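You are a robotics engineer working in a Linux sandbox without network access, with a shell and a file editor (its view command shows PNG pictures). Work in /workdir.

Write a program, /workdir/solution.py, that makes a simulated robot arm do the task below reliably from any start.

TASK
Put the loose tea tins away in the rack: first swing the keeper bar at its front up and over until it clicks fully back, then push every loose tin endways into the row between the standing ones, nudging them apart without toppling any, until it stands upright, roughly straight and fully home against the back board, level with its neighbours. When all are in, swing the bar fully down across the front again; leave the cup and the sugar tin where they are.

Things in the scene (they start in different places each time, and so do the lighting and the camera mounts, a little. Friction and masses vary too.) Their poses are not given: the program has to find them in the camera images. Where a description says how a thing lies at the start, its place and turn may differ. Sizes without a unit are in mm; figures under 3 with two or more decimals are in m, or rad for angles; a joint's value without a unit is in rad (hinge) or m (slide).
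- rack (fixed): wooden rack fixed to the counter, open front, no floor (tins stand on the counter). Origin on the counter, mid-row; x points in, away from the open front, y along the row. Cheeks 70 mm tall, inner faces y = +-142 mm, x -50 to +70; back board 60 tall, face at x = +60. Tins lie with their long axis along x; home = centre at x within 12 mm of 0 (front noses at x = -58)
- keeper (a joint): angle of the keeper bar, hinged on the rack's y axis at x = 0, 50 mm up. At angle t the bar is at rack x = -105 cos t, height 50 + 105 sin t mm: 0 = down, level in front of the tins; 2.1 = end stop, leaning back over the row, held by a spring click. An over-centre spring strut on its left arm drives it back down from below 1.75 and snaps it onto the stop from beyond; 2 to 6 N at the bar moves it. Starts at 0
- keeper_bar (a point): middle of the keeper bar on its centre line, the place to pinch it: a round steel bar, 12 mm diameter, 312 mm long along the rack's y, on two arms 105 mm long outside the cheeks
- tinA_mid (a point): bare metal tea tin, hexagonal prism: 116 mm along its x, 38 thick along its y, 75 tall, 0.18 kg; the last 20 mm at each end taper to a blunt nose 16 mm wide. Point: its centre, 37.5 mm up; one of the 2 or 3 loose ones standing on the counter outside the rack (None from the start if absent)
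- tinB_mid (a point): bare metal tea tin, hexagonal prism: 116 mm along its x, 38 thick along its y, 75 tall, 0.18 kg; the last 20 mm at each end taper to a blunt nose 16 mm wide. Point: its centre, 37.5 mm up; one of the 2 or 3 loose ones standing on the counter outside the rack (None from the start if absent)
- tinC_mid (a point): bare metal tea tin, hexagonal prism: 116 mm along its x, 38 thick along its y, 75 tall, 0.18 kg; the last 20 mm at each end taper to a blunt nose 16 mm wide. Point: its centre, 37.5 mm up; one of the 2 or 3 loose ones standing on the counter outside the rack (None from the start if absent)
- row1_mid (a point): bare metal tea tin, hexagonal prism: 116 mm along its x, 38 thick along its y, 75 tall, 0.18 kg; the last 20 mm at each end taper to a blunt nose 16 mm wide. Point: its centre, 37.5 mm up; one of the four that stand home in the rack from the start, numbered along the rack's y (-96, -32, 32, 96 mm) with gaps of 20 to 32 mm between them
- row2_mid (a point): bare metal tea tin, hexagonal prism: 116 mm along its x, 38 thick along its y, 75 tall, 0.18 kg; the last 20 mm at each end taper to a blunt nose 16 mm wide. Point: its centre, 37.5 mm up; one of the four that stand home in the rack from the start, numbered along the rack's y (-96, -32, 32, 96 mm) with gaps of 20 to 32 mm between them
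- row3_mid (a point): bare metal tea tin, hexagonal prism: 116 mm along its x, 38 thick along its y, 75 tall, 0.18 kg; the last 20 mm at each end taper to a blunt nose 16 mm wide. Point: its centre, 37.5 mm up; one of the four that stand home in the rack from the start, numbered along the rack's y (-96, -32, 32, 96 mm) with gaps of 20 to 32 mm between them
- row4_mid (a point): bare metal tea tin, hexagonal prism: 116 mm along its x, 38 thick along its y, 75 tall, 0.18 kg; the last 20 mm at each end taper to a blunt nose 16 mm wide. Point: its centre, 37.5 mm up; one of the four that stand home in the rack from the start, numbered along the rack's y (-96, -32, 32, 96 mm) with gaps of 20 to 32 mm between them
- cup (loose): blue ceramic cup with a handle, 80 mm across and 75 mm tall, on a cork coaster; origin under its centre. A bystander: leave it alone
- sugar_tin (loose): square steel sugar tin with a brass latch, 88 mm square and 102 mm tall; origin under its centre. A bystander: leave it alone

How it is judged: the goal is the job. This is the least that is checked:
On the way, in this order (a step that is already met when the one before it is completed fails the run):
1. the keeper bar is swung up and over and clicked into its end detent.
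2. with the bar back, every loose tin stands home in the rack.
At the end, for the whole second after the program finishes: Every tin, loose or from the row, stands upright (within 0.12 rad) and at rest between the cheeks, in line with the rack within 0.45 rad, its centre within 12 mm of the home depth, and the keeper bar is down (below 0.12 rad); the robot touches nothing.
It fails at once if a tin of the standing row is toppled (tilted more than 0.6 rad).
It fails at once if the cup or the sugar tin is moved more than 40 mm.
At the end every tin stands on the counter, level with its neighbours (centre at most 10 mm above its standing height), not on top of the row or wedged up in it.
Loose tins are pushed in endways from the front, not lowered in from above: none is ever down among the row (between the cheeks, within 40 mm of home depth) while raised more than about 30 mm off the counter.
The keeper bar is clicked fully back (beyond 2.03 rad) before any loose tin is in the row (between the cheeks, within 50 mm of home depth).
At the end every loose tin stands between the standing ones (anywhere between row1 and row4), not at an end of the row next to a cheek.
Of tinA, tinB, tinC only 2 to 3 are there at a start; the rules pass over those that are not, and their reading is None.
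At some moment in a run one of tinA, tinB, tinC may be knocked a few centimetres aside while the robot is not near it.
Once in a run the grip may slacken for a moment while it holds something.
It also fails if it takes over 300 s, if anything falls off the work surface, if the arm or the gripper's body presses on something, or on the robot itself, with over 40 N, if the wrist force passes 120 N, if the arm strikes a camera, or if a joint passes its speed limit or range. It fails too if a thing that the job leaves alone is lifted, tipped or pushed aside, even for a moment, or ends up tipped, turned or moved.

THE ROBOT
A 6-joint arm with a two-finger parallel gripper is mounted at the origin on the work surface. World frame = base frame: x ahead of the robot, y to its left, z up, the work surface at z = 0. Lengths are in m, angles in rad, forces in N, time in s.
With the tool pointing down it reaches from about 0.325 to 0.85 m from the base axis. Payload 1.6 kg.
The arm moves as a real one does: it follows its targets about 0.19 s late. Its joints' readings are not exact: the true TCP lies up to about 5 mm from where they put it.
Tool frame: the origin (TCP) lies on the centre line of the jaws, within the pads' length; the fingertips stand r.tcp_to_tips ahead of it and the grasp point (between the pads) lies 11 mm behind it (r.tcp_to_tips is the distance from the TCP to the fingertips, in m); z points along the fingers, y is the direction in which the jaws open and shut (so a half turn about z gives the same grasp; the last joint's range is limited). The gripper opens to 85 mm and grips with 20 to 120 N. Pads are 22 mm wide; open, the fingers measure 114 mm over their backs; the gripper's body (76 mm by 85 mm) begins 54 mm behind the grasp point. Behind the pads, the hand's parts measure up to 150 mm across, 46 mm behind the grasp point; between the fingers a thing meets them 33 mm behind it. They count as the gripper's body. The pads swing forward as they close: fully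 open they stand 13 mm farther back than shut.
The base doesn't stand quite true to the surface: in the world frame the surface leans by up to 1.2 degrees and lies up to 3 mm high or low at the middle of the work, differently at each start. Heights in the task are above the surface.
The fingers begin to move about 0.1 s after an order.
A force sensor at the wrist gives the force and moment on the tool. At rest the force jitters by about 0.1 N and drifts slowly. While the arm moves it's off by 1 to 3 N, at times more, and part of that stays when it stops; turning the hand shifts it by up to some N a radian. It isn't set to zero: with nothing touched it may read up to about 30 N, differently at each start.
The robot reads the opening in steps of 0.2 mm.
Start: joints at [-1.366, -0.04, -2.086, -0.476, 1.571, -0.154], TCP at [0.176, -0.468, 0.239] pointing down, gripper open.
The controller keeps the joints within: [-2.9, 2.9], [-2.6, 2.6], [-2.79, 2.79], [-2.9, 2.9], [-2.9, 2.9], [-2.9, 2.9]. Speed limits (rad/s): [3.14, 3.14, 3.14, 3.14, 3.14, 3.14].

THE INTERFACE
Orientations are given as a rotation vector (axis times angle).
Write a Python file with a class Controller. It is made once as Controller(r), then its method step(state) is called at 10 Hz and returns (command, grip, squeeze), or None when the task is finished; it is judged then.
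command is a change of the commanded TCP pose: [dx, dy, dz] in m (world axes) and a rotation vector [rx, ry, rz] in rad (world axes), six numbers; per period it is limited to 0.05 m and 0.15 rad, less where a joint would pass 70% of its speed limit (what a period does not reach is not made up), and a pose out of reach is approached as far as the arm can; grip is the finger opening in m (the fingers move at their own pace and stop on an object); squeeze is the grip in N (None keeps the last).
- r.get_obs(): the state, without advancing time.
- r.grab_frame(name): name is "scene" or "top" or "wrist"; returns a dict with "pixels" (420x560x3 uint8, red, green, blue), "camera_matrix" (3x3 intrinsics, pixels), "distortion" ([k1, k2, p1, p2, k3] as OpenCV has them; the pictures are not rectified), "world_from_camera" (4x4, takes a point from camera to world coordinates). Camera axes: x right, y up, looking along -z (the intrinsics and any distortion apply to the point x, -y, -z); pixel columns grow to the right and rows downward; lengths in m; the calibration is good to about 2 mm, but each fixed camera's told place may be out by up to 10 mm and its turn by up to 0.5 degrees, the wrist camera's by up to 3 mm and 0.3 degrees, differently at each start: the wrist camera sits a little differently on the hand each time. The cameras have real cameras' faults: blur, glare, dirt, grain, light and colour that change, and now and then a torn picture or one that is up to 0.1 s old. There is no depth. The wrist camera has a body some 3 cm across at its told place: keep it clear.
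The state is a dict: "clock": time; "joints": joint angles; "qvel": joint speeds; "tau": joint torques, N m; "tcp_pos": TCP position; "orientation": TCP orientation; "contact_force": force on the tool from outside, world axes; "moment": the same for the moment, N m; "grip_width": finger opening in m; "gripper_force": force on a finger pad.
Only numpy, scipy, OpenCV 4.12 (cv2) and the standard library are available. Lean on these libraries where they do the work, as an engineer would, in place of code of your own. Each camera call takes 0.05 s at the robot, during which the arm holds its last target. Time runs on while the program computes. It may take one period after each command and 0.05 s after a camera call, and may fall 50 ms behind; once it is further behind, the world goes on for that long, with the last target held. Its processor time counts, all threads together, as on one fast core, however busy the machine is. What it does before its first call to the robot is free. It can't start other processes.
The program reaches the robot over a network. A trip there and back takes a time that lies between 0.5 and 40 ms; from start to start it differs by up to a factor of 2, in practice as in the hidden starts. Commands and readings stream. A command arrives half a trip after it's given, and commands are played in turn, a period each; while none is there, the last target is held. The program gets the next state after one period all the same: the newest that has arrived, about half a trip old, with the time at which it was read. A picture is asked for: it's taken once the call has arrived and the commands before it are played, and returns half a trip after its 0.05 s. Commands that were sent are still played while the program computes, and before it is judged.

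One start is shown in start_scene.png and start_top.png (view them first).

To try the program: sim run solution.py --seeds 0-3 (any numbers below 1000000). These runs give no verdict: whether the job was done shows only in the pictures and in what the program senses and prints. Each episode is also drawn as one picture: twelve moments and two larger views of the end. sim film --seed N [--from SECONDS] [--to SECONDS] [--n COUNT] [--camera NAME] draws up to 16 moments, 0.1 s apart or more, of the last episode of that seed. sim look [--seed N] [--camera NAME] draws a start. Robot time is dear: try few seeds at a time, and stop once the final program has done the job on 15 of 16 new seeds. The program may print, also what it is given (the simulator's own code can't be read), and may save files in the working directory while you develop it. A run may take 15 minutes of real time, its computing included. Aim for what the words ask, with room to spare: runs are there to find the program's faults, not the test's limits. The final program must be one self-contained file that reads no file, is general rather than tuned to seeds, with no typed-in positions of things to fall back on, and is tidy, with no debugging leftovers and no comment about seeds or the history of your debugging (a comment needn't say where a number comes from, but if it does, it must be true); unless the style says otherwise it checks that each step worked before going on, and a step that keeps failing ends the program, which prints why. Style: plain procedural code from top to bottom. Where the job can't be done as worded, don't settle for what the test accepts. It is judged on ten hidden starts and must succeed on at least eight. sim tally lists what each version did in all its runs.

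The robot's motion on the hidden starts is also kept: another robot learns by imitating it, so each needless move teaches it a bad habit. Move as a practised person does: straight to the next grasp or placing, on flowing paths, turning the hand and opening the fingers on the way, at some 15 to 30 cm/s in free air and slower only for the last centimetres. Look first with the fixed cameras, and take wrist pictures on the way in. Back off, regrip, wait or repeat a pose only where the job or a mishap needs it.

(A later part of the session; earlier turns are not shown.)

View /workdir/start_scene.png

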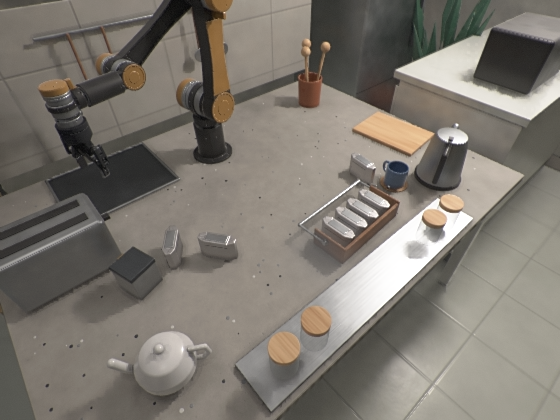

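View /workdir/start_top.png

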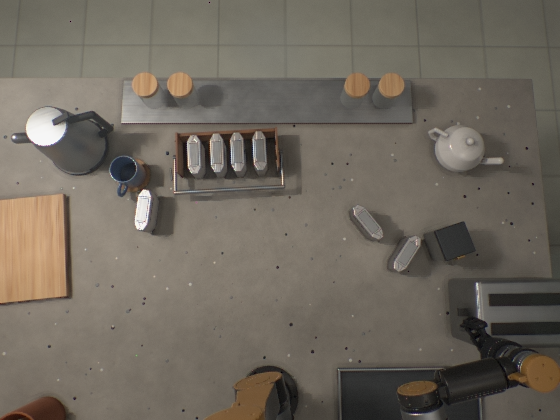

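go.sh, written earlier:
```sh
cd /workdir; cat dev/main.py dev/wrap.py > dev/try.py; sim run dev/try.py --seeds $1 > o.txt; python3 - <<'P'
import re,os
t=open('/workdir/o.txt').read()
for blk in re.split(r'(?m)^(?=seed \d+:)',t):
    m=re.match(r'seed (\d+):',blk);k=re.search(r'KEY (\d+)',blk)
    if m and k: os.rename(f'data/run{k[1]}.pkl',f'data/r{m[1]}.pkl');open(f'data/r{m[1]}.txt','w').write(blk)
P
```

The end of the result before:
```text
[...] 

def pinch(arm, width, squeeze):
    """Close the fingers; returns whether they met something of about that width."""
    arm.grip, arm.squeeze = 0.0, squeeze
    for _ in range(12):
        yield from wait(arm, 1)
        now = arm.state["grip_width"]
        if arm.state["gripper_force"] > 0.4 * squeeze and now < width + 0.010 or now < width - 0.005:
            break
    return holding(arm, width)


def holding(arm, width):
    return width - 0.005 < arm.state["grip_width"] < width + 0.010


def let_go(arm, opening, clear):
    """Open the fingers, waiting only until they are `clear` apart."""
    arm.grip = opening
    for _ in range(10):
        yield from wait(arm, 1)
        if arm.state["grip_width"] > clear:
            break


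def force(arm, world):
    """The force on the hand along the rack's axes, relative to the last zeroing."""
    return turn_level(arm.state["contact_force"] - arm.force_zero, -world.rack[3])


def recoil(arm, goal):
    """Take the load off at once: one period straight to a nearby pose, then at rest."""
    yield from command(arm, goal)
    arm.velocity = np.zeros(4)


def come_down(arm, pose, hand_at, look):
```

```bash
cd /workdir; sim run solution.py --seeds 100-105 > o.txt; grep -v 'drawn\|printed' o.txt; python3 dev/ends.py
```

View /workdir/m.png

```text
seed 100: ran (39.08 s, 0.67 s of it while the program computed)
  peaks (forces smoothed over 0.04 s; joint_speed as a share of its limit): {'wrist_N': 47.96, 'joint_speed': 0.39}
    Done: put away 2 tins.
seed 101: ran (53.82 s, 0.69 s of it while the program computed)
  peaks (forces smoothed over 0.04 s; joint_speed as a share of its limit): {'wrist_N': 53.93, 'joint_speed': 0.41}
    A tin has been knocked out of the row; pushing it home.
    Done: put away 3 tins.
seed 102: stopped at 38.23 s: the arm or the gripper's body pressed on something with over 40 N (gripper body on tinA_c1) (38.23 s, 0.72 s of it while the program computed)
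  peaks (forces smoothed over 0.04 s; joint_speed as a share of its limit): {'wrist_N': 49.02, 'joint_speed': 0.35}
seed 103: ran (37.67 s, 0.64 s of it while the program computed)
  peaks (forces smoothed over 0.04 s; joint_speed as a share of its limit): {'wrist_N': 58.87, 'joint_speed': 0.4}
    Done: put away 2 tins.
seed 104: ran (47.06 s, 0.78 s of it while the program computed)
  peaks (forces smoothed over 0.04 s; joint_speed as a share of its limit): {'wrist_N': 34.09, 'joint_speed': 0.37}
    Done: put away 3 tins.
seed 105: ran (53.11 s, 0.65 s of it while the program computed)
  peaks (forces smoothed over 0.04 s; joint_speed as a share of its limit): {'wrist_N': 48.69, 'joint_speed': 0.33}
    A tin stands out of the row; pushing it home.
    Done: put away 3 tins.
6 run
```

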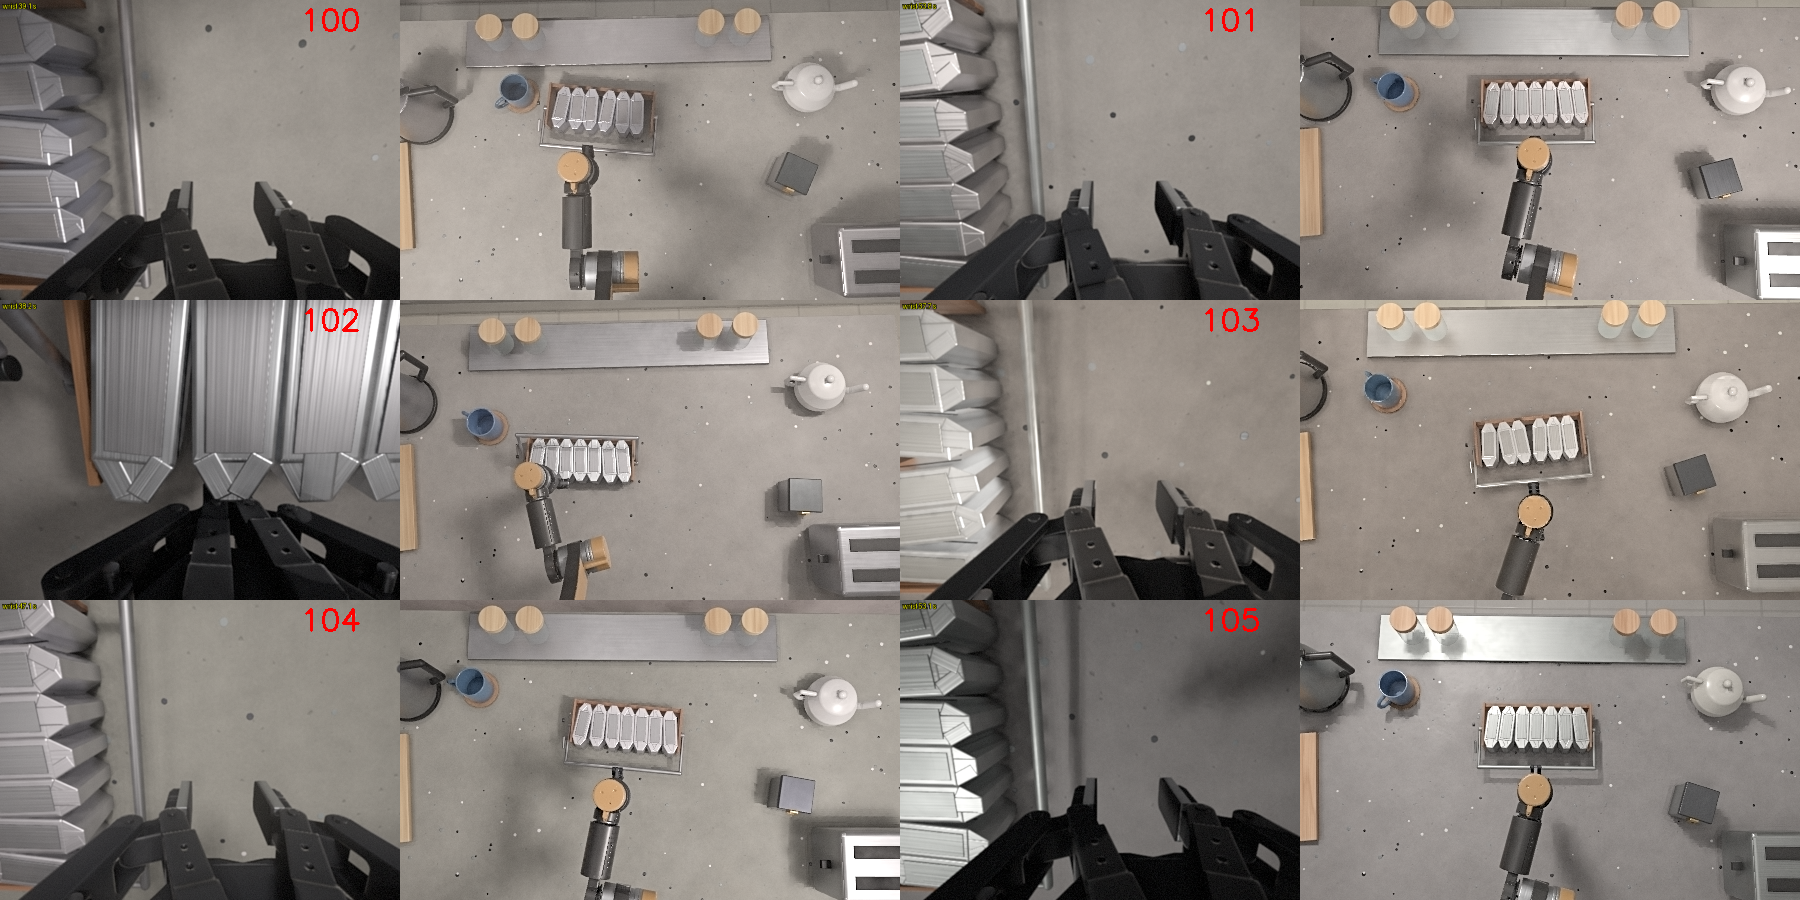

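```bash
cd /workdir/dev; cat main.py
```

```bash
cd /workdir/dev; cat go.sh lg.py dips.py; sim tally
```

```text
"""Put the loose tea tins away in the rack.

The job is the generator do_job() at the bottom; it yields one command per period.
The hand always points down. Its pose is (x, y, z, heading), where heading is the
direction of the wrist camera's side of the hand.
A thing's pose is (x, y, z, yaw), where z is the height of the counter under it.
"""
import itertools
from types import SimpleNamespace

import cv2
import numpy as np
from scipy import ndimage
from scipy.spatial.transform import Rotation

cv2.setNumThreads(1)

# Sizes of the things, m.
TIN_HALF, TIN_WIDTH, TIN_HEIGHT, NOSE_WIDTH = 0.058, 0.038, 0.075, 0.016
TIN = np.array([[58, 8], [38, 19], [-38, 19], [-58, 8], [-58, -8], [-38, -19], [38, -19], [58, -8]]) * 1e-3
SUGAR, SUGAR_HEIGHT = np.array([[1, 1], [-1, 1], [-1, -1], [1, -1]]) * 0.044, 0.102
CUP_RADIUS, CUP_HEIGHT = 0.040, 0.080
ROW_Y = np.array([-0.096, -0.032, 0.032, 0.096])
CHEEK_Y, BOARD_X = 0.142, 0.060
BAR_ARM, HINGE_Z, BAR_HALF = 0.105, 0.050, 0.156
BAR_DEAD_CENTRE, BAR_STOP = 1.75, 2.1
MIN_REACH = 0.325
WORKSPACE = np.array([0.53, 0, 0, 0])   # the middle of the area in front of the arm that is searched

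# The hand and its motion. Heights are those of the TCP above the counter.
PERIOD = 0.1
METRIC = np.array([1, 1, 1, 0.22])      # a turn of 1 rad counts as this much travel
ACCELERATION = 0.6
FAST, MEDIUM, SLOW = 0.28, 0.14, 0.06
GIVE = 1.4e-5                           # how far the hand yields per newton and period
TRAVEL_Z, GATE_Z, GRIP_Z, PUSH_Z = 0.175, 0.115, 0.050, 0.046
PAD_HALF = 0.011
BAR_DEPTH = 0.015                       # the bar is pinched this far behind the TCP
GRIP_BACK = 0.025                       # a tin is held this far behind its centre
TIN_OPENING, BAR_OPENING, BAR_WIDTH = 0.062, 0.040, 0.012
TIN_SQUEEZE, BAR_SQUEEZE = 45, 20
LINE_UP_X = -2 * TIN_HALF - 0.018       # a tin's centre, with its nose just short of the row
STANDS_OUT = -0.007                     # a tin whose centre is short of this is not home
RELEASE_X = -0.051                      # a tin's centre, with the fingers just short of the row
WRIST_TURN = 2.7                        # largest heading away from the arm's own bearing
FINGER_ROW, PALM_ROW, JAW_COLUMN = 250, 345, 310    # where the hand shows in a wrist picture


class Failure(Exception):
    """A step that could not be done; the text says why."""


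# ---------------------------------------------------------------- geometry

def turn(points, angle):
    c, s = np.cos(angle), np.sin(angle)
    return np.asarray(points, float) @ np.array([[c, s], [-s, c]])


def wrap(angle):
    return (angle + np.pi) % (2 * np.pi) - np.pi


def to_world(pose, points):
    """Points (..., 3) in a thing's frame, to the world."""
    points = np.asarray(points, float)
    return np.concatenate([turn(points[..., :2], pose[3]), points[..., 2:]], -1) + pose[:3]


def turn_level(vector, angle):
    """A 3-vector turned about the vertical."""
    return np.r_[turn(vector[:2], angle), vector[2]]


def to_local(pose, points):
    offset = np.asarray(points, float)[..., :3] - pose[:3]
    return np.concatenate([turn(offset[..., :2], -pose[3]), offset[..., 2:]], -1)


def distance_to(pose, goal):
    return np.linalg.norm((goal - pose) * METRIC)


def at_height(points, z):
    return np.concatenate([points, np.full(points.shape[:-1] + (1,), z)], -1)


def outline(polygon, step):
    """Points along a counter-clockwise polygon, and the inward normals there."""
    points, normals = [], []
    for a, b in zip(polygon, np.roll(polygon, -1, 0)):
        length = np.linalg.norm(b - a)
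        count = max(1, round(length / step))
        points.append(a + (np.arange(count)[:, None] + 0.5) / count * (b - a))
        normals.append(np.tile(turn((b - a) / length, np.pi / 2), (count, 1)))
    return np.vstack(points), np.vstack(normals)


def circle(radius):
    angles = np.arange(24) * np.pi / 12
    return radius * np.c_[np.cos(angles), np.sin(angles)]


def box(x0, x1, y0, y1):
    return np.array([[x1, y1], [x0, y1], [x0, y0], [x1, y0]])


# ------------------------------------------------------------------ vision

def project(frame, points):
    """Pixels (column, row) of world points (..., 3)."""
    pose, matrix = frame["world_from_camera"], frame["camera_matrix"]
    k1, k2, p1, p2, k3 = frame["distortion"]
    local = (points - pose[:3, 3]) @ pose[:3, :3]
    depth = np.maximum(-local[..., 2], 0.01)
    x, y = local[..., 0] / depth, -local[..., 1] / depth
    r2 = x * x + y * y
    bounded = np.minimum(r2, 1.5)
    gain = 1 + bounded * (k1 + bounded * (k2 + bounded * k3))
    u = x * gain + 2 * p1 * x * y + p2 * (r2 + 2 * x * x)
    v = y * gain + 2 * p2 * x * y + p1 * (r2 + 2 * y * y)
    return np.stack([matrix[0, 0] * u + matrix[0, 2], matrix[1, 1] * v + matrix[1, 2]], -1)


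def picture(arm, camera, count=1):
    """A frame, with its log brightness (edges do not depend on exposure) and the part clear of the hand."""
    frames = [arm.robot.grab_frame(camera) for _ in range(count)]
    frame = dict(frames[0], camera=camera)
    pixels = np.median([f["pixels"] for f in frames], 0) if count > 1 else frame["pixels"]
    red, green, blue = cv2.split(cv2.GaussianBlur(pixels.astype(np.float32), (0, 0), 0.7))
    grey = (np.minimum(np.minimum(red, green), blue) + (red + green + blue) / 3) / 2
    frame["light"] = np.log(grey + 1 + 0.1 * grey.mean())
    frame["blue"] = np.log((blue + 10) / (red + 10))
    frame["clear"] = np.pad(np.ones(np.array(grey.shape) - 8, np.float32), 4)
    if camera == "wrist":
        between = np.abs(np.arange(grey.shape[1]) - JAW_COLUMN) < 1050 * arm.state["grip_width"] - 8
        frame["clear"][FINGER_ROW:, ~between] = 0
        frame["clear"][PALM_ROW:] = 0
    return frame


def sample(image, pixels):
    return cv2.remap(image, pixels.astype(np.float32), None, cv2.INTER_LINEAR, borderMode=cv2.BORDER_REPLICATE)


def find_shape(frame, polygon, window, half, angles, cell, image="light", signed=True):
    """Match a level outline in a window (a pose, z at the outline's height) of the given half sizes.

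    Returns rows (x, y, z, yaw, score), best first. A signed match wants the inside brighter.
    """
    points, normals = outline(polygon, 1.3 * cell)
    rim = int(np.linalg.norm(polygon, axis=1).max() / cell) + 1
    axes = [np.arange(-n, n + 1) * cell for n in np.round(np.array(half) / cell).astype(int) + rim]
    grid = to_world(window, at_height(np.stack(np.meshgrid(*axes, indexing="ij"), -1), 0.0))
    plan = sample(frame[image], project(frame, grid))
    plan = cv2.GaussianBlur(plan, (0, 0), 0.6)
    slope = (cv2.Sobel(plan, -1, 0, 1) + 1j * cv2.Sobel(plan, -1, 1, 0)) / 8
    size = np.abs(slope)
    power = 1 if signed else 2
    field = (slope / (size + 1e-9)) ** power * (size / (size + 2 * np.median(size) + 0.005))
    parts = np.ascontiguousarray(field.real), np.ascontiguousarray(field.imag)
    rows, columns = plan.shape[0] - 2 * rim, plan.shape[1] - 2 * rim
    weights = 1 + np.abs(normals[:, 0]) * signed
    scores = np.zeros((len(angles), rows, columns), np.float32)
    for score, angle in zip(scores, angles):
        cells = np.round(turn(points, angle) / cell).astype(int) + rim
        wanted = (turn(normals, angle) @ [1, 1j]) ** power * weights / weights.sum()
        for (i, j), w in zip(cells, wanted):
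            cv2.scaleAdd(parts[0][i:i + rows, j:j + columns], w.real, score, score)
            cv2.scaleAdd(parts[1][i:i + rows, j:j + columns], w.imag, score, score)
    best = scores.max(0)
    i, j = np.nonzero(best == ndimage.maximum_filter(best, 2 * int(0.022 / cell) + 1))
    found = np.c_[grid[i + rim, j + rim], window[3] + np.asarray(angles)[scores[:, i, j].argmax(0)], best[i, j]]
    return found[np.argsort(-found[:, 4])]


def find_lids(frame, around, half, angles, cell, signed=True):
    """Tins standing near a pose, as rows (x, y, z, yaw, score)."""
    found = find_shape(frame, TIN, around[:4] + [0, 0, TIN_HEIGHT, 0], half, angles, cell, signed=signed)
    return found - [0, 0, TIN_HEIGHT, 0, 0]


LID_POINTS, LID_NORMALS = outline(TIN, 0.003)


def fit_edges(frame, place, points, normals, spread, reaches):
    """Move a model of lid edges onto the picture's edges.

    place(parameters, points) puts model points into the world; the parameters start at zero
    and are expected within about spread. Each round looks for edges within its reach, in pixels.
    Returns the parameters, and the share of the edges found.
    """
    spread = np.asarray(spread, float)
    scaled = np.zeros(len(spread))
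    tangents = at_height(turn(normals, -np.pi / 2), 0.0) * 1e-3
    for reach in reaches:
        pixels = project(frame, place(scaled * spread, points))
        along = project(frame, place(scaled * spread, points + tangents)) - pixels
        along /= np.linalg.norm(along, axis=1)[:, None]
        inward = np.c_[along[:, 1], -along[:, 0]]
        steps = np.arange(-reach - 1, reach + 1.01, 0.25)
        line = pixels[:, None] + steps[:, None] * inward[:, None]
        profile = sum(sample(frame["light"], line + k * along[:, None]) for k in (-1.5, 0, 1.5))
        rise, steps = (profile[:, 8:] - profile[:, :-8]) / 6, steps[4:-4]
        peak = (rise * np.exp(-0.5 * (steps / reach) ** 2)).argmax(1)
        strength = rise[np.arange(len(peak)), peak]
        inside = sample(frame["clear"], pixels[None])[0] > 0.99
        weight = inside * np.clip(strength / (np.abs(strength) + 0.02), 0, 1)
        edge = pixels + steps[peak, None] * inward

        def misses(values):
            return ((project(frame, place(values * spread, points)) - edge) * inward).sum(1)

        # The model is nearly linear over one round.
        base = misses(scaled)
        slopes = np.stack([misses(scaled + 0.1 * e) - base for e in np.eye(len(scaled))], 1) / 0.1
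        step = np.zeros(len(scaled))
        for _ in range(6):
            trust = weight / (1 + ((base + slopes @ step) / (0.25 * reach)) ** 2)
            step = -np.linalg.solve(slopes.T @ (trust[:, None] * slopes) + np.eye(len(scaled)),
                                    slopes.T @ (trust * base) + scaled)
        scaled = scaled + step
    agree = (weight > 0.3) & (np.abs(misses(scaled)) < 1.2)
    return scaled * spread, agree.sum() / max(inside.sum(), 0.5 * len(points))


def fit_tin(frame, pose, height_spread, reaches=(6, 3, 2)):
    """Refine the pose of a standing tin; also returns the share of its lid's edges found."""
    change, share = fit_edges(frame, lambda p, points: to_world(pose[:4] + p, points),
                              at_height(LID_POINTS, TIN_HEIGHT), LID_NORMALS,
                              [0.005, 0.005, height_spread, 0.1], reaches)
    return pose[:4] + change, share


def likeness(frame, pose):
    """How well each end of a lid at this pose shows its tapering sides, up to 1."""
    points = to_world(pose, at_height(LID_POINTS, TIN_HEIGHT))
    normals = at_height(turn(LID_NORMALS, pose[3]), 0.0)
    tangents = at_height(turn(LID_NORMALS, pose[3] + np.pi / 2), 0.0)
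    pairs = (points[:, None] + [[-0.002], [0.002]] * direction[:, None] for direction in (normals, tangents))
    across, along = (np.diff(sample(frame["light"], project(frame, pair)))[:, 0] for pair in pairs)
    size = np.hypot(across, along) + 1e-9
    votes = np.clip(across / size, 0, 1) ** 6 * size / (size + 0.02)
    votes *= sample(frame["clear"], project(frame, points)[None])[0]
    return [votes[side * LID_POINTS[:, 0] > 0.030].mean() for side in (-1, 1)]


def scan_for_tins(top, side=None):
    """Poses of the tins that the top camera sees in front of the robot; a second view may vouch for a faint one."""
    tins = []
    for lid in find_lids(top, WORKSPACE, (0.32, 0.62), np.arange(36) * np.pi / 36, 0.003)[:14]:
        pose = fit_tin(top, lid, 0, (2, 1.5))[0]
        quality = min(likeness(top, pose))
        vouched = (side is not None and lid[4] > 0.6 and 0.3 < quality <= 0.5
                   and find_lids(side, pose, (0.03, 0.03), [-0.06, 0, 0.06], 0.002, signed=False)[0, 4] > 0.5)
        if (vouched or lid[4] > 0.55 and quality > 0.5) and np.hypot(*pose[:2]) > MIN_REACH - 0.03:
            tins.append((quality + lid[4], pose))
    kept = []
    for _, pose in sorted(tins, key=lambda t: -t[0]):
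        if all(np.linalg.norm(pose[:2] - other[:2]) > 0.033 for other in kept):
            kept.append(pose)
    return kept


def find_row(tins):
    """The rack's pose and the indices of its four tins, in order; None if no four stand in a row."""
    best, best_error = None, 0.010
    for chosen in itertools.combinations(np.argsort([t[1] for t in tins]), 4):
        centres = np.array([tins[i][:3] for i in chosen])
        along = ROW_Y @ centres
        rack = np.r_[centres.mean(0), np.arctan2(-along[0], along[1])]
        error = np.abs(to_local(rack, centres)[:, :2] - np.c_[np.zeros(4), ROW_Y]).max()
        if error < best_error:
            best, best_error = (rack, chosen), error
    return best


def find_bystanders(top, side, rack):
    """Outlines of the cup, with its coaster and handle, and of the sugar tin."""
    cup = find_shape(top, circle(CUP_RADIUS), WORKSPACE + [0, 0, CUP_HEIGHT, 0], (0.3, 0.6), [0], 0.004, "blue")[0]
    window, votes = WORKSPACE + [0, 0, SUGAR_HEIGHT, 0], []
    for first, second in ((top, side), (side, top)):
        squares = find_shape(first, SUGAR, window, (0.3, 0.7), np.arange(24) * np.pi / 48, 0.003, signed=False)
        for square in squares[:12]:
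            other = find_shape(second, SUGAR, square[:4], (0.035, 0.035), [-0.05, 0, 0.05], 0.003, signed=False)[0]
            if not inside_rack(rack, square, BAR_ARM):
                votes.append((square[4] + other[4], square if first is top else other))
    if not votes:
        raise Failure("the fixed cameras do not show the sugar tin")
    sugar = max(votes, key=lambda vote: vote[0])[1]
    return circle(CUP_RADIUS + 0.028) + cup[:2], turn(SUGAR * 1.08, sugar[3]) + sugar[:2]


def survey(arm):
    """Find everything with the fixed cameras."""
    for _ in range(3):
        top, side = picture(arm, "top", 3), picture(arm, "scene")
        tins = scan_for_tins(top, side)
        found = find_row(tins)
        if found and len(tins) >= 6:
            break
    if not found or len(tins) < 5:
        raise Failure("the top camera does not show the row and loose tins")
    rack, chosen = found
    cup, sugar = find_bystanders(top, side, rack)
    row = [np.array([0, to_local(rack, tins[i])[1], 0, 0]) for i in chosen]
    loose = [tin for tin in tins if not inside_rack(rack, tin, BAR_ARM + 0.02)][:3]
    return SimpleNamespace(rack=rack, rack_from_top=rack.copy(), row=row, loose=loose, cup=cup, sugar=sugar,
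                           gaps=[0, 1, 2])


def in_rack(world, pose):
    return np.r_[to_world(world.rack, pose[:3]), world.rack[3] + pose[3]]


def adopt_rack(world, rack):
    """Take the wrist camera's rack pose, and correct the top camera's other findings with it."""
    shift = rack - world.rack
    shift[3] = 0
< truncated lines 320-713 >
...> 4:
                return None
        elif last is not None and distance_to(seen * [1, 1, 0.5, 1], last * [1, 1, 0.5, 1]) < 0.004:
            pose = (seen + last) / 2
            while distance_to(arm.pose, hand_at(pose, arm.pose[2] - pose[2])) > 0.008:
                yield from steer(arm, hand_at(pose, GATE_Z), MEDIUM)
            return pose
        else:
            pose = last = seen
        yield from steer(arm, hand_at(pose, GATE_Z), 0.08)
    return None


def descend(arm, goal):
    """Go down to a grasp; returns False if the fingers land on something."""
    arm.force_zero = arm.state["contact_force"]
    while distance_to(arm.pose, goal) > 0.0003:
        yield from steer(arm, goal, MEDIUM)
        if arm.state["contact_force"][2] - arm.force_zero[2] > 12:
            yield from recoil(arm, measured_pose(arm) + [0, 0, 0.005, 0])
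            return False
    return True


def rise(arm, world, blend):
    yield from glide(arm, np.r_[arm.pose[:2], world.rack[2] + TRAVEL_Z, arm.pose[3]], FAST, blend)


# --------------------------------------------------------------- the steps

def hand_at_bar(rack, angle, above=0.0, along=0.0):
    place = [-BAR_ARM * np.cos(angle), along, HINGE_Z + BAR_ARM * np.sin(angle) - BAR_DEPTH + above]
    return np.r_[to_world(rack, place), rack[3] - np.pi / 2]


def bar_angle(arm, rack):
    """The angle of the bar in the fingers. It can slide along the pads, so x tells best once it is up."""
    x, _, z = to_local(rack, arm.state["tcp_pos"])
    return np.arccos(-x / BAR_ARM) if abs(x) < 0.7 * BAR_ARM else np.arctan2(z + BAR_DEPTH - HINGE_Z, -x)


def swing_bar(arm, world, start, stop, along):
    """From just above, pinch the bar, swing it and let go. Returns the angle to which it was held, or None."""
    reached = None
    if ((yield from descend(arm, hand_at_bar(world.rack, start, 0, along)))
            and (yield from pinch(arm, BAR_WIDTH, BAR_SQUEEZE))):
        rack = world.rack.copy()
        angle, speed, rolled, give = start, 0.0, 0.0, np.zeros(3)
        for _ in range(100):
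            if not holding(arm, BAR_WIDTH):
                break
            reached = bar_angle(arm, world.rack)
            if start == 0 and reached < 0.2 and arm.state["grip_width"] < BAR_WIDTH + 0.001:
                # The bar between the pads tells the rack's depth better than the camera does.
                error = to_local(world.rack, arm.state["tcp_pos"])[0] + BAR_ARM * np.cos(reached)
                world.rack[:3] = to_world(world.rack, [error, 0, 0])
            # Give way along the bar's arms, and go slower the more they are strained.
            outward = np.array([-np.cos(reached), 0, np.sin(reached)])
            strain = force(arm, world) @ outward
            give += GIVE * strain * outward
            if reached > 1.2 and stop > start:
                give[0] += 0.3 * (to_local(rack, world.rack)[0] - give[0])
            left = abs(stop - angle) * BAR_ARM
            limit = np.interp(angle, [0.8, 1.2], [0.08, MEDIUM]) * np.clip(1.5 - abs(strain) / 28, 0, 1)
            speed = min(speed + 0.025, limit, stopping_speed(left))
            angle += np.sign(stop - start) * speed * PERIOD / BAR_ARM
            if stop > start and angle < 1.15:
                # While it is lifted, the round bar rolls along whichever pad bears more of the load.
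                rolled += BAR_WIDTH / 2 * speed * PERIOD / BAR_ARM * np.clip(strain / 8 + 1.4, -1, 1)
            yield from command(arm, hand_at_bar(np.r_[to_world(rack, give), rack[3]], angle, rolled, along))
            if left < 1e-4:
                yield from let_go(arm, BAR_OPENING, 0.018)
                print('swing', bar_angle(arm, world.rack), 'give', give, 'touch', to_local(rack, world.rack)[0])  #DBG
                return bar_angle(arm, world.rack)
    yield from let_go(arm, BAR_OPENING, 0.018)
    return reached


def move_keeper(arm, world, start, stop, along=0.0):
    """Swing the bar from one of its ends to the other, starting from just above it."""
    for _ in range(4):
        reached = yield from swing_bar(arm, world, start, stop, along)
        if reached is not None and abs(reached - stop) < (0.07 if stop else 0.12):
            return
        print("The keeper bar was missed or slipped; taking it again.")
        # Once free, the bar springs to the end on its side of the dead centre.
        start = BAR_STOP - start if reached is None else BAR_STOP * (reached > BAR_DEAD_CENTRE)
        yield from rise(arm, world, 0.01)
        yield from glide(arm, hand_at_bar(world.rack, start, 0.12 if start == 0 else 0.045, along), FAST, 0.008)
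    raise Failure("the keeper bar cannot be swung " + ("back" if stop else "down"))


def open_keeper(arm, world):
    arm.grip = BAR_OPENING
    rack = yield from come_down(arm, world.rack, lambda rack, z: hand_over(rack, -BAR_ARM, z, -np.pi / 2),
                                lambda rack, _: look_at_row(arm, world, rack))
    if rack is None:
        raise Failure("the wrist camera does not find the row")
    adopt_rack(world, rack)
    yield from move_keeper(arm, world, 0.0, BAR_STOP)
    yield from rise(arm, world, 0.015)


def fetch(arm, world, pose):
    """Grip a loose tin by its rear; returns whether it is held. A tin seen but not gripped is noted as loose again."""
    low_map, high_map, _ = obstacle_maps(world, world.loose)
    room = grasp_room(hand_over(pose, -GRIP_BACK, 0), low_map, high_map)
    # Close to another thing, open less and grip higher, with the fingers' knuckles above the sugar tin.
    arm.grip, arm.grip_z = (TIN_OPENING, GRIP_Z) if room > 0.012 else (TIN_OPENING - 0.008, GRIP_Z + 0.012)
    seen = yield from come_down(arm, pose, lambda tin, z: hand_over(tin, -GRIP_BACK, z),
                                lambda tin, misses: look_at_tin(arm, tin, 0.08 if misses else 0.03))
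    if seen is None:
        print("No tin stands where one was expected.")
        return False
    hand = hand_over(seen, -GRIP_BACK, arm.grip_z)
    if distance_to(seen, pose) > 0.02: print('MOVED', seen - pose)  #DBG
    knocked_too_near = distance_to(seen, pose) > 0.02 and grasp_room(hand, low_map, high_map) < min(room, 0.008)
    if not knocked_too_near and (yield from descend(arm, hand)):
        arm.grip, arm.squeeze = 0.0, TIN_SQUEEZE
        yield from wait(arm, 1)
        frame = picture(arm, "top")
        update_loose(world, frame, seen)
        update_row(world, frame)
        if (yield from pinch(arm, TIN_WIDTH, TIN_SQUEEZE)):
            return True
        yield from let_go(arm, TIN_OPENING - 0.008, 0.045)
    print("The tin could not be gripped.")
    world.loose.append(seen)
    return False


def carry_in(arm, world, entry, final):
    """Carry the held tin to the row, slide it in as far as the fingers can go and let go; returns whether it did.

    A tin that is lost or blocked on the way is left on the counter and noted as loose again.
    """
    start = line_up(arm, world, entry)
    inward = [hand_for_tin(arm, world, -0.105, entry, 0.005), hand_for_tin(arm, world, -0.070, final, 0.003),
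              hand_for_tin(arm, world, RELEASE_X, final, 0.003)]
    path = rounded(np.vstack([way_to_row(world, arm.pose, start), inward]))
    speeds = np.interp(way_along(path[::-1])[::-1] - distance_to(start, path[-1]), [-0.015, 0.045], [SLOW, 0.25])
    poses, give = timed(path, speeds), np.zeros(3)
    for step, pose in enumerate(poses):
        yield from command(arm, pose + np.r_[turn_level(give, world.rack[3]), 0])
        felt = force(arm, world)
        if not holding(arm, TIN_WIDTH) or np.linalg.norm(felt[:2]) > 25:
            print("The tin was blocked." if holding(arm, TIN_WIDTH) else "The tin slipped out of the fingers.")
            yield from put_down(arm, world, poses[max(step - 4, 0)])
            return False
        # Yield sideways and upwards to what is more than a nudge.
        give[1:] += 2 * GIVE * (felt - np.clip(felt, -6, 6))[1:]
    yield from wait(arm, 1)
    arm.grip = TIN_WIDTH + 0.010
    yield from wait(arm, 1)
    update_loose(world, picture(arm, "top"), hand_over(arm.pose, GRIP_BACK, 0))
    yield from let_go(arm, arm.grip, TIN_WIDTH + 0.003)
    return True


def put_down(arm, world, earlier):
    """After a mishap, leave the tin on the counter; if it is still held, first back off towards an earlier pose."""
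    if holding(arm, TIN_WIDTH):
        yield from recoil(arm, arm.pose + (earlier - arm.pose) * min(1, 0.04 / (distance_to(arm.pose, earlier) + 1e-9)))
        x, y, _ = to_local(world.rack, arm.pose)
        if abs(y) < CHEEK_Y and x > LINE_UP_X - GRIP_BACK:
            yield from glide(arm, line_up(arm, world, y), SLOW)
        arm.force_zero = arm.state["contact_force"]
        floor = np.r_[arm.pose[:2], world.rack[2] + arm.grip_z - 0.015, arm.pose[3]]
        while arm.pose[2] > floor[2] + 0.001 and force(arm, world)[2] < 5:
            yield from steer(arm, floor, 0.02 if arm.pose[2] < floor[2] + 0.04 else SLOW)
    yield from let_go(arm, TIN_OPENING, 0.050)
    world.loose.append(np.r_[hand_over(arm.pose, GRIP_BACK, 0)[:2], world.rack[2], arm.pose[3]])


def push_home(arm, world, index):
    """Shut the fingers behind a tin of the row, push it until it meets the back board, and rise."""
    x, y, _, slant = world.row[index]
    y -= TIN_HALF * np.sin(slant)

    def place(forward, z=PUSH_Z):
        return in_rack(world, np.array([forward - TIN_HALF - PAD_HALF, y, z, 0]))

    def depth(pose):
        return to_local(world.rack, pose)[0] + TIN_HALF + PAD_HALF

    if arm.pose[2] > world.rack[2] + GATE_Z:
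        arm.grip = 0.0
        yield from glide(arm, place(x - 0.015, TRAVEL_Z - 0.01), FAST, 0.012)
    yield from glide(arm, place(x - 0.010), MEDIUM, 0.006)
    arm.grip, arm.squeeze = 0.0, BAR_SQUEEZE
    for _ in range(8):
        yield from steer(arm, place(x - 0.010), MEDIUM)
        if arm.state["grip_width"] < 0.030:
            break
    arm.force_zero = arm.state["contact_force"]
    home = BOARD_X - TIN_HALF
    for _ in range(80):
        ahead = depth(arm.pose)
        # The arm is stiff and late: go gently while the nose wedges a full row, and into the back board.
        wedging = not world.gaps and x - 0.003 < ahead < -0.025
        if ahead > home - 0.0045:
            yield from steer(arm, place(home + 0.007), 0.012)
        else:
            yield from steer(arm, place(home - 0.004), 0.025 if wedging else SLOW)
        reached = depth(arm.state["tcp_pos"])
        if -force(arm, world)[0] > (7 if reached > home - 0.005 else 22) or reached > home + 0.005:
            break
    print('push', round(reached, 4), force(arm, world))  #DBG
    world.row[index][0] = min(reached, home)
    yield from recoil(arm, place(reached - 0.003))
    yield from glide(arm, place(reached - 0.012, PUSH_Z + 0.004), MEDIUM, 0.005)
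    while arm.state["tcp_pos"][2] < world.rack[2] + GATE_Z:
        yield from steer(arm, place(reached - 0.012, TRAVEL_Z), 0.2)


def level_row(arm, world, index):
    """Push a tin home, look at the row, and push any other that stands out."""
    for _ in range(4):
        yield from push_home(arm, world, index)
        index = check_row(arm, world, "wrist")
        if index is None:
            yield from rise(arm, world, 0.02)
            return
        print("A tin stands out of the row; pushing it home.")
    raise Failure("a tin cannot be pushed home")


def look_again(arm, world):
    """After a mishap: from above the rack's front, see afresh where the tins stand."""
    yield from rise(arm, world, 0.01)
    yield from glide(arm, hand_over(world.rack, -0.080, TRAVEL_Z), FAST)
    yield from wait(arm, 3)
    update_row(world, picture(arm, "wrist"))
    update_loose(world, picture(arm, "top"))


def put_tins_away(arm, world):
    update_loose(world, picture(arm, "top"))
    mishaps = 0
    while world.loose:
        index, pose = choose_tin(arm, world)
        del world.loose[index]
        if (yield from fetch(arm, world, pose)):
            gap, index, entry, final = plan_slot(world, pose, len(world.loose))
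            print('slot', gap, index, round(entry, 4), round(final, 4))  #DBG
            if (yield from carry_in(arm, world, entry, final)):
                add_to_row(world, gap, index, final)
                yield from level_row(arm, world, index)
                continue
        mishaps += 1
        if mishaps > 4:
            raise Failure("a tin cannot be brought to the row")
        yield from look_again(arm, world)
    if len(world.row) < 6:
        raise Failure("fewer than two loose tins were found")


def close_keeper(arm, world):
    """Swing the bar down, checking before and after that no tin has been knocked out of the row."""
    for _ in range(4):
        arm.grip = BAR_OPENING
        above = hand_at_bar(world.rack, BAR_STOP, 0.045)
        # Early in its turn the hand's camera has the whole row in view.
        while measured_pose(arm)[3] > world.rack[3] - 0.45:
            yield from steer(arm, above, FAST)
        out = check_row(arm, world, "wrist")
        if out is None:
            yield from glide(arm, above, FAST, 0.008)
            yield from move_keeper(arm, world, BAR_STOP, 0.0)
            yield from glide(arm, hand_at_bar(world.rack, 0.0, 0.07), FAST, 0.035)
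            yield from glide(arm, hand_over(world.rack, -0.185, GATE_Z + 0.02, -np.pi / 2), FAST)
            yield from wait(arm, 2)
            out = check_row(arm, world, "top")
            if out is None:
                return
            # Take the bar up again, at a place clear of that tin's nose.
            along = world.row[out][1] - np.copysign(0.07, world.row[out][1])
            yield from glide(arm, hand_at_bar(world.rack, 0.0, 0.08, along), FAST, 0.008)
            yield from move_keeper(arm, world, 0.0, BAR_STOP, along)
            yield from rise(arm, world, 0.015)
        print("A tin has been knocked out of the row; pushing it home.")
        yield from level_row(arm, world, out)
    raise Failure("the row does not stay level")


def do_job(arm):
    world = survey(arm)
    arm.world = world  #DBG
    yield from open_keeper(arm, world)
    yield from put_tins_away(arm, world)
    yield from close_keeper(arm, world)
    print("Done: put away", len(world.row) - 4, "tins.")


class Controller:
    def __init__(self, r):
        self.arm = SimpleNamespace(robot=r, state=None, pose=np.zeros(4), velocity=np.zeros(4), rotation=None,
                                   grip=TIN_OPENING, squeeze=BAR_SQUEEZE, grip_z=GRIP_Z, force_zero=np.zeros(3))
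        self.job = do_job(self.arm)

    def step(self, state):
        arm = self.arm
        arm.state = {name: np.asarray(value) for name, value in state.items()}
        if arm.rotation is None:
            arm.pose, arm.rotation = measured_pose(arm), Rotation.from_rotvec(state["orientation"])
        try:
            return next(self.job, None)
        except Failure as failure:
            print("Stopped:", failure)
            return None
```

```text
cd /workdir; cat dev/main.py dev/wrap.py > dev/try.py; sim run dev/try.py --seeds $1 > o.txt; python3 - <<'P'
import re,os
t=open('/workdir/o.txt').read()
for blk in re.split(r'(?m)^(?=seed \d+:)',t):
    m=re.match(r'seed (\d+):',blk);k=re.search(r'KEY (\d+)',blk)
    if m and k: os.rename(f'data/run{k[1]}.pkl',f'data/r{m[1]}.pkl');open(f'data/r{m[1]}.txt','w').write(blk)
P
import sys,pickle,numpy as np
from main import *
from c import run
log,fr,w=run(sys.argv[1])
a,b=float(sys.argv[2]),float(sys.argv[3]);f0=log[0][0]['contact_force']
for st,q,g,n in log:
    if a<=st['clock']<=b:
        F=st['contact_force']-f0;F=np.r_[turn(F[:2],-w.rack[3]),F[2]]
        print('%.2f'%st['clock'],'c %6.1f %6.1f %6.1f'%tuple(to_local(w.rack,q)*1e3),'h%.2f'%(q[3]-w.rack[3]),'m %6.1f %6.1f %6.1f'%tuple(to_local(w.rack,st['tcp_pos'])*1e3),'F %5.1f %5.1f %5.1f'%tuple(F),'w %.1f g %.0f'%(st['grip_width']*1e3,st['gripper_force']),n[-28:])
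import sys
from c import *
for s in sys.argv[1:]:
    log,fr,w=run(s);f0=log[0][0]['contact_force']
    out=[]
    for i in range(3,len(log)):
        st,q,g,n=log[i];p=log[i-1][0]
        if g==0 and ('carry' in n or n.endswith('swing_bar')) and st['gripper_force']<.75*p['gripper_force']:
            out.append((round(st['clock'],1),n[-20:],[(round(l[0]['gripper_force']),round(l[0]['grip_width']*1e3,1)) for l in log[i-1:i+7]]))
    pk={}
    for st,q,g,n in log:
        k=next((a for a in ('push_home','open_keeper','close_keeper','carry','fetch') if a in n),'other')
        pk[k]=max(pk.get(k,0),round(np.linalg.norm(st['contact_force']-f0)))
    print(s,pk,out)
versions 1-1: 4 runs
version 2, dev/snap.py: 56 runs, on seeds 4-59; peak wrist force 0 N, highest fall 0 mm, largest shift of a thing to be left alone 0 mm
version 3, dev/survey.py: 2 runs, on seeds 0-1; peak wrist force 2 N, highest fall 0 mm, largest shift of a thing to be left alone 0 mm
version 4, dev/try.py: 1 runs, on seeds 0; peak wrist force 124 N, highest fall 0 mm, largest shift of a thing to be left alone 0 mm
version 5, dev/try.py: 1 runs, on seeds 0; peak wrist force 124 N, highest fall 0 mm, largest shift of a thing to be left alone 0 mm
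version 6, dev/try.py: 1 runs, on seeds 0; peak wrist force 32 N, highest fall 2 mm, largest shift of a thing to be left alone 0 mm
version 7, dev/try.py: 4 runs, on seeds 1,5,7,12; peak wrist force 122 N, highest fall 3 mm, largest shift of a thing to be left alone 0 mm
version 8, dev/try.py: 4 runs, on seeds 1,7,9,12; peak wrist force 54 N, highest fall 2 mm, largest shift of a thing to be left alone 0 mm
version 9, dev/try.py: 4 runs, on seeds 2,7-8,15; peak wrist force 49 N, highest fall 3 mm, largest shift of a thing to be left alone 0 mm
version 10, dev/try.py: 4 runs, on seeds 2,7-8,14; peak wrist force 46 N, highest fall 3 mm, largest shift of a thing to be left alone 0 mm
version 11, dev/try.py: 4 runs, on seeds 14,21,34,54; peak wrist force 55 N, highest fall 7 mm, largest shift of a thing to be left alone 0 mm
version 12, dev/try.py: 1 runs, on seeds 3; peak wrist force 54 N, highest fall 6 mm, largest shift of a thing to be left alone 0 mm
version 13, solution.py: 6 runs, on seeds 100-105; peak wrist force 59 N, highest fall 3 mm, largest shift of a thing to be left alone 0 mm
The program as it stands hasn't run.
```

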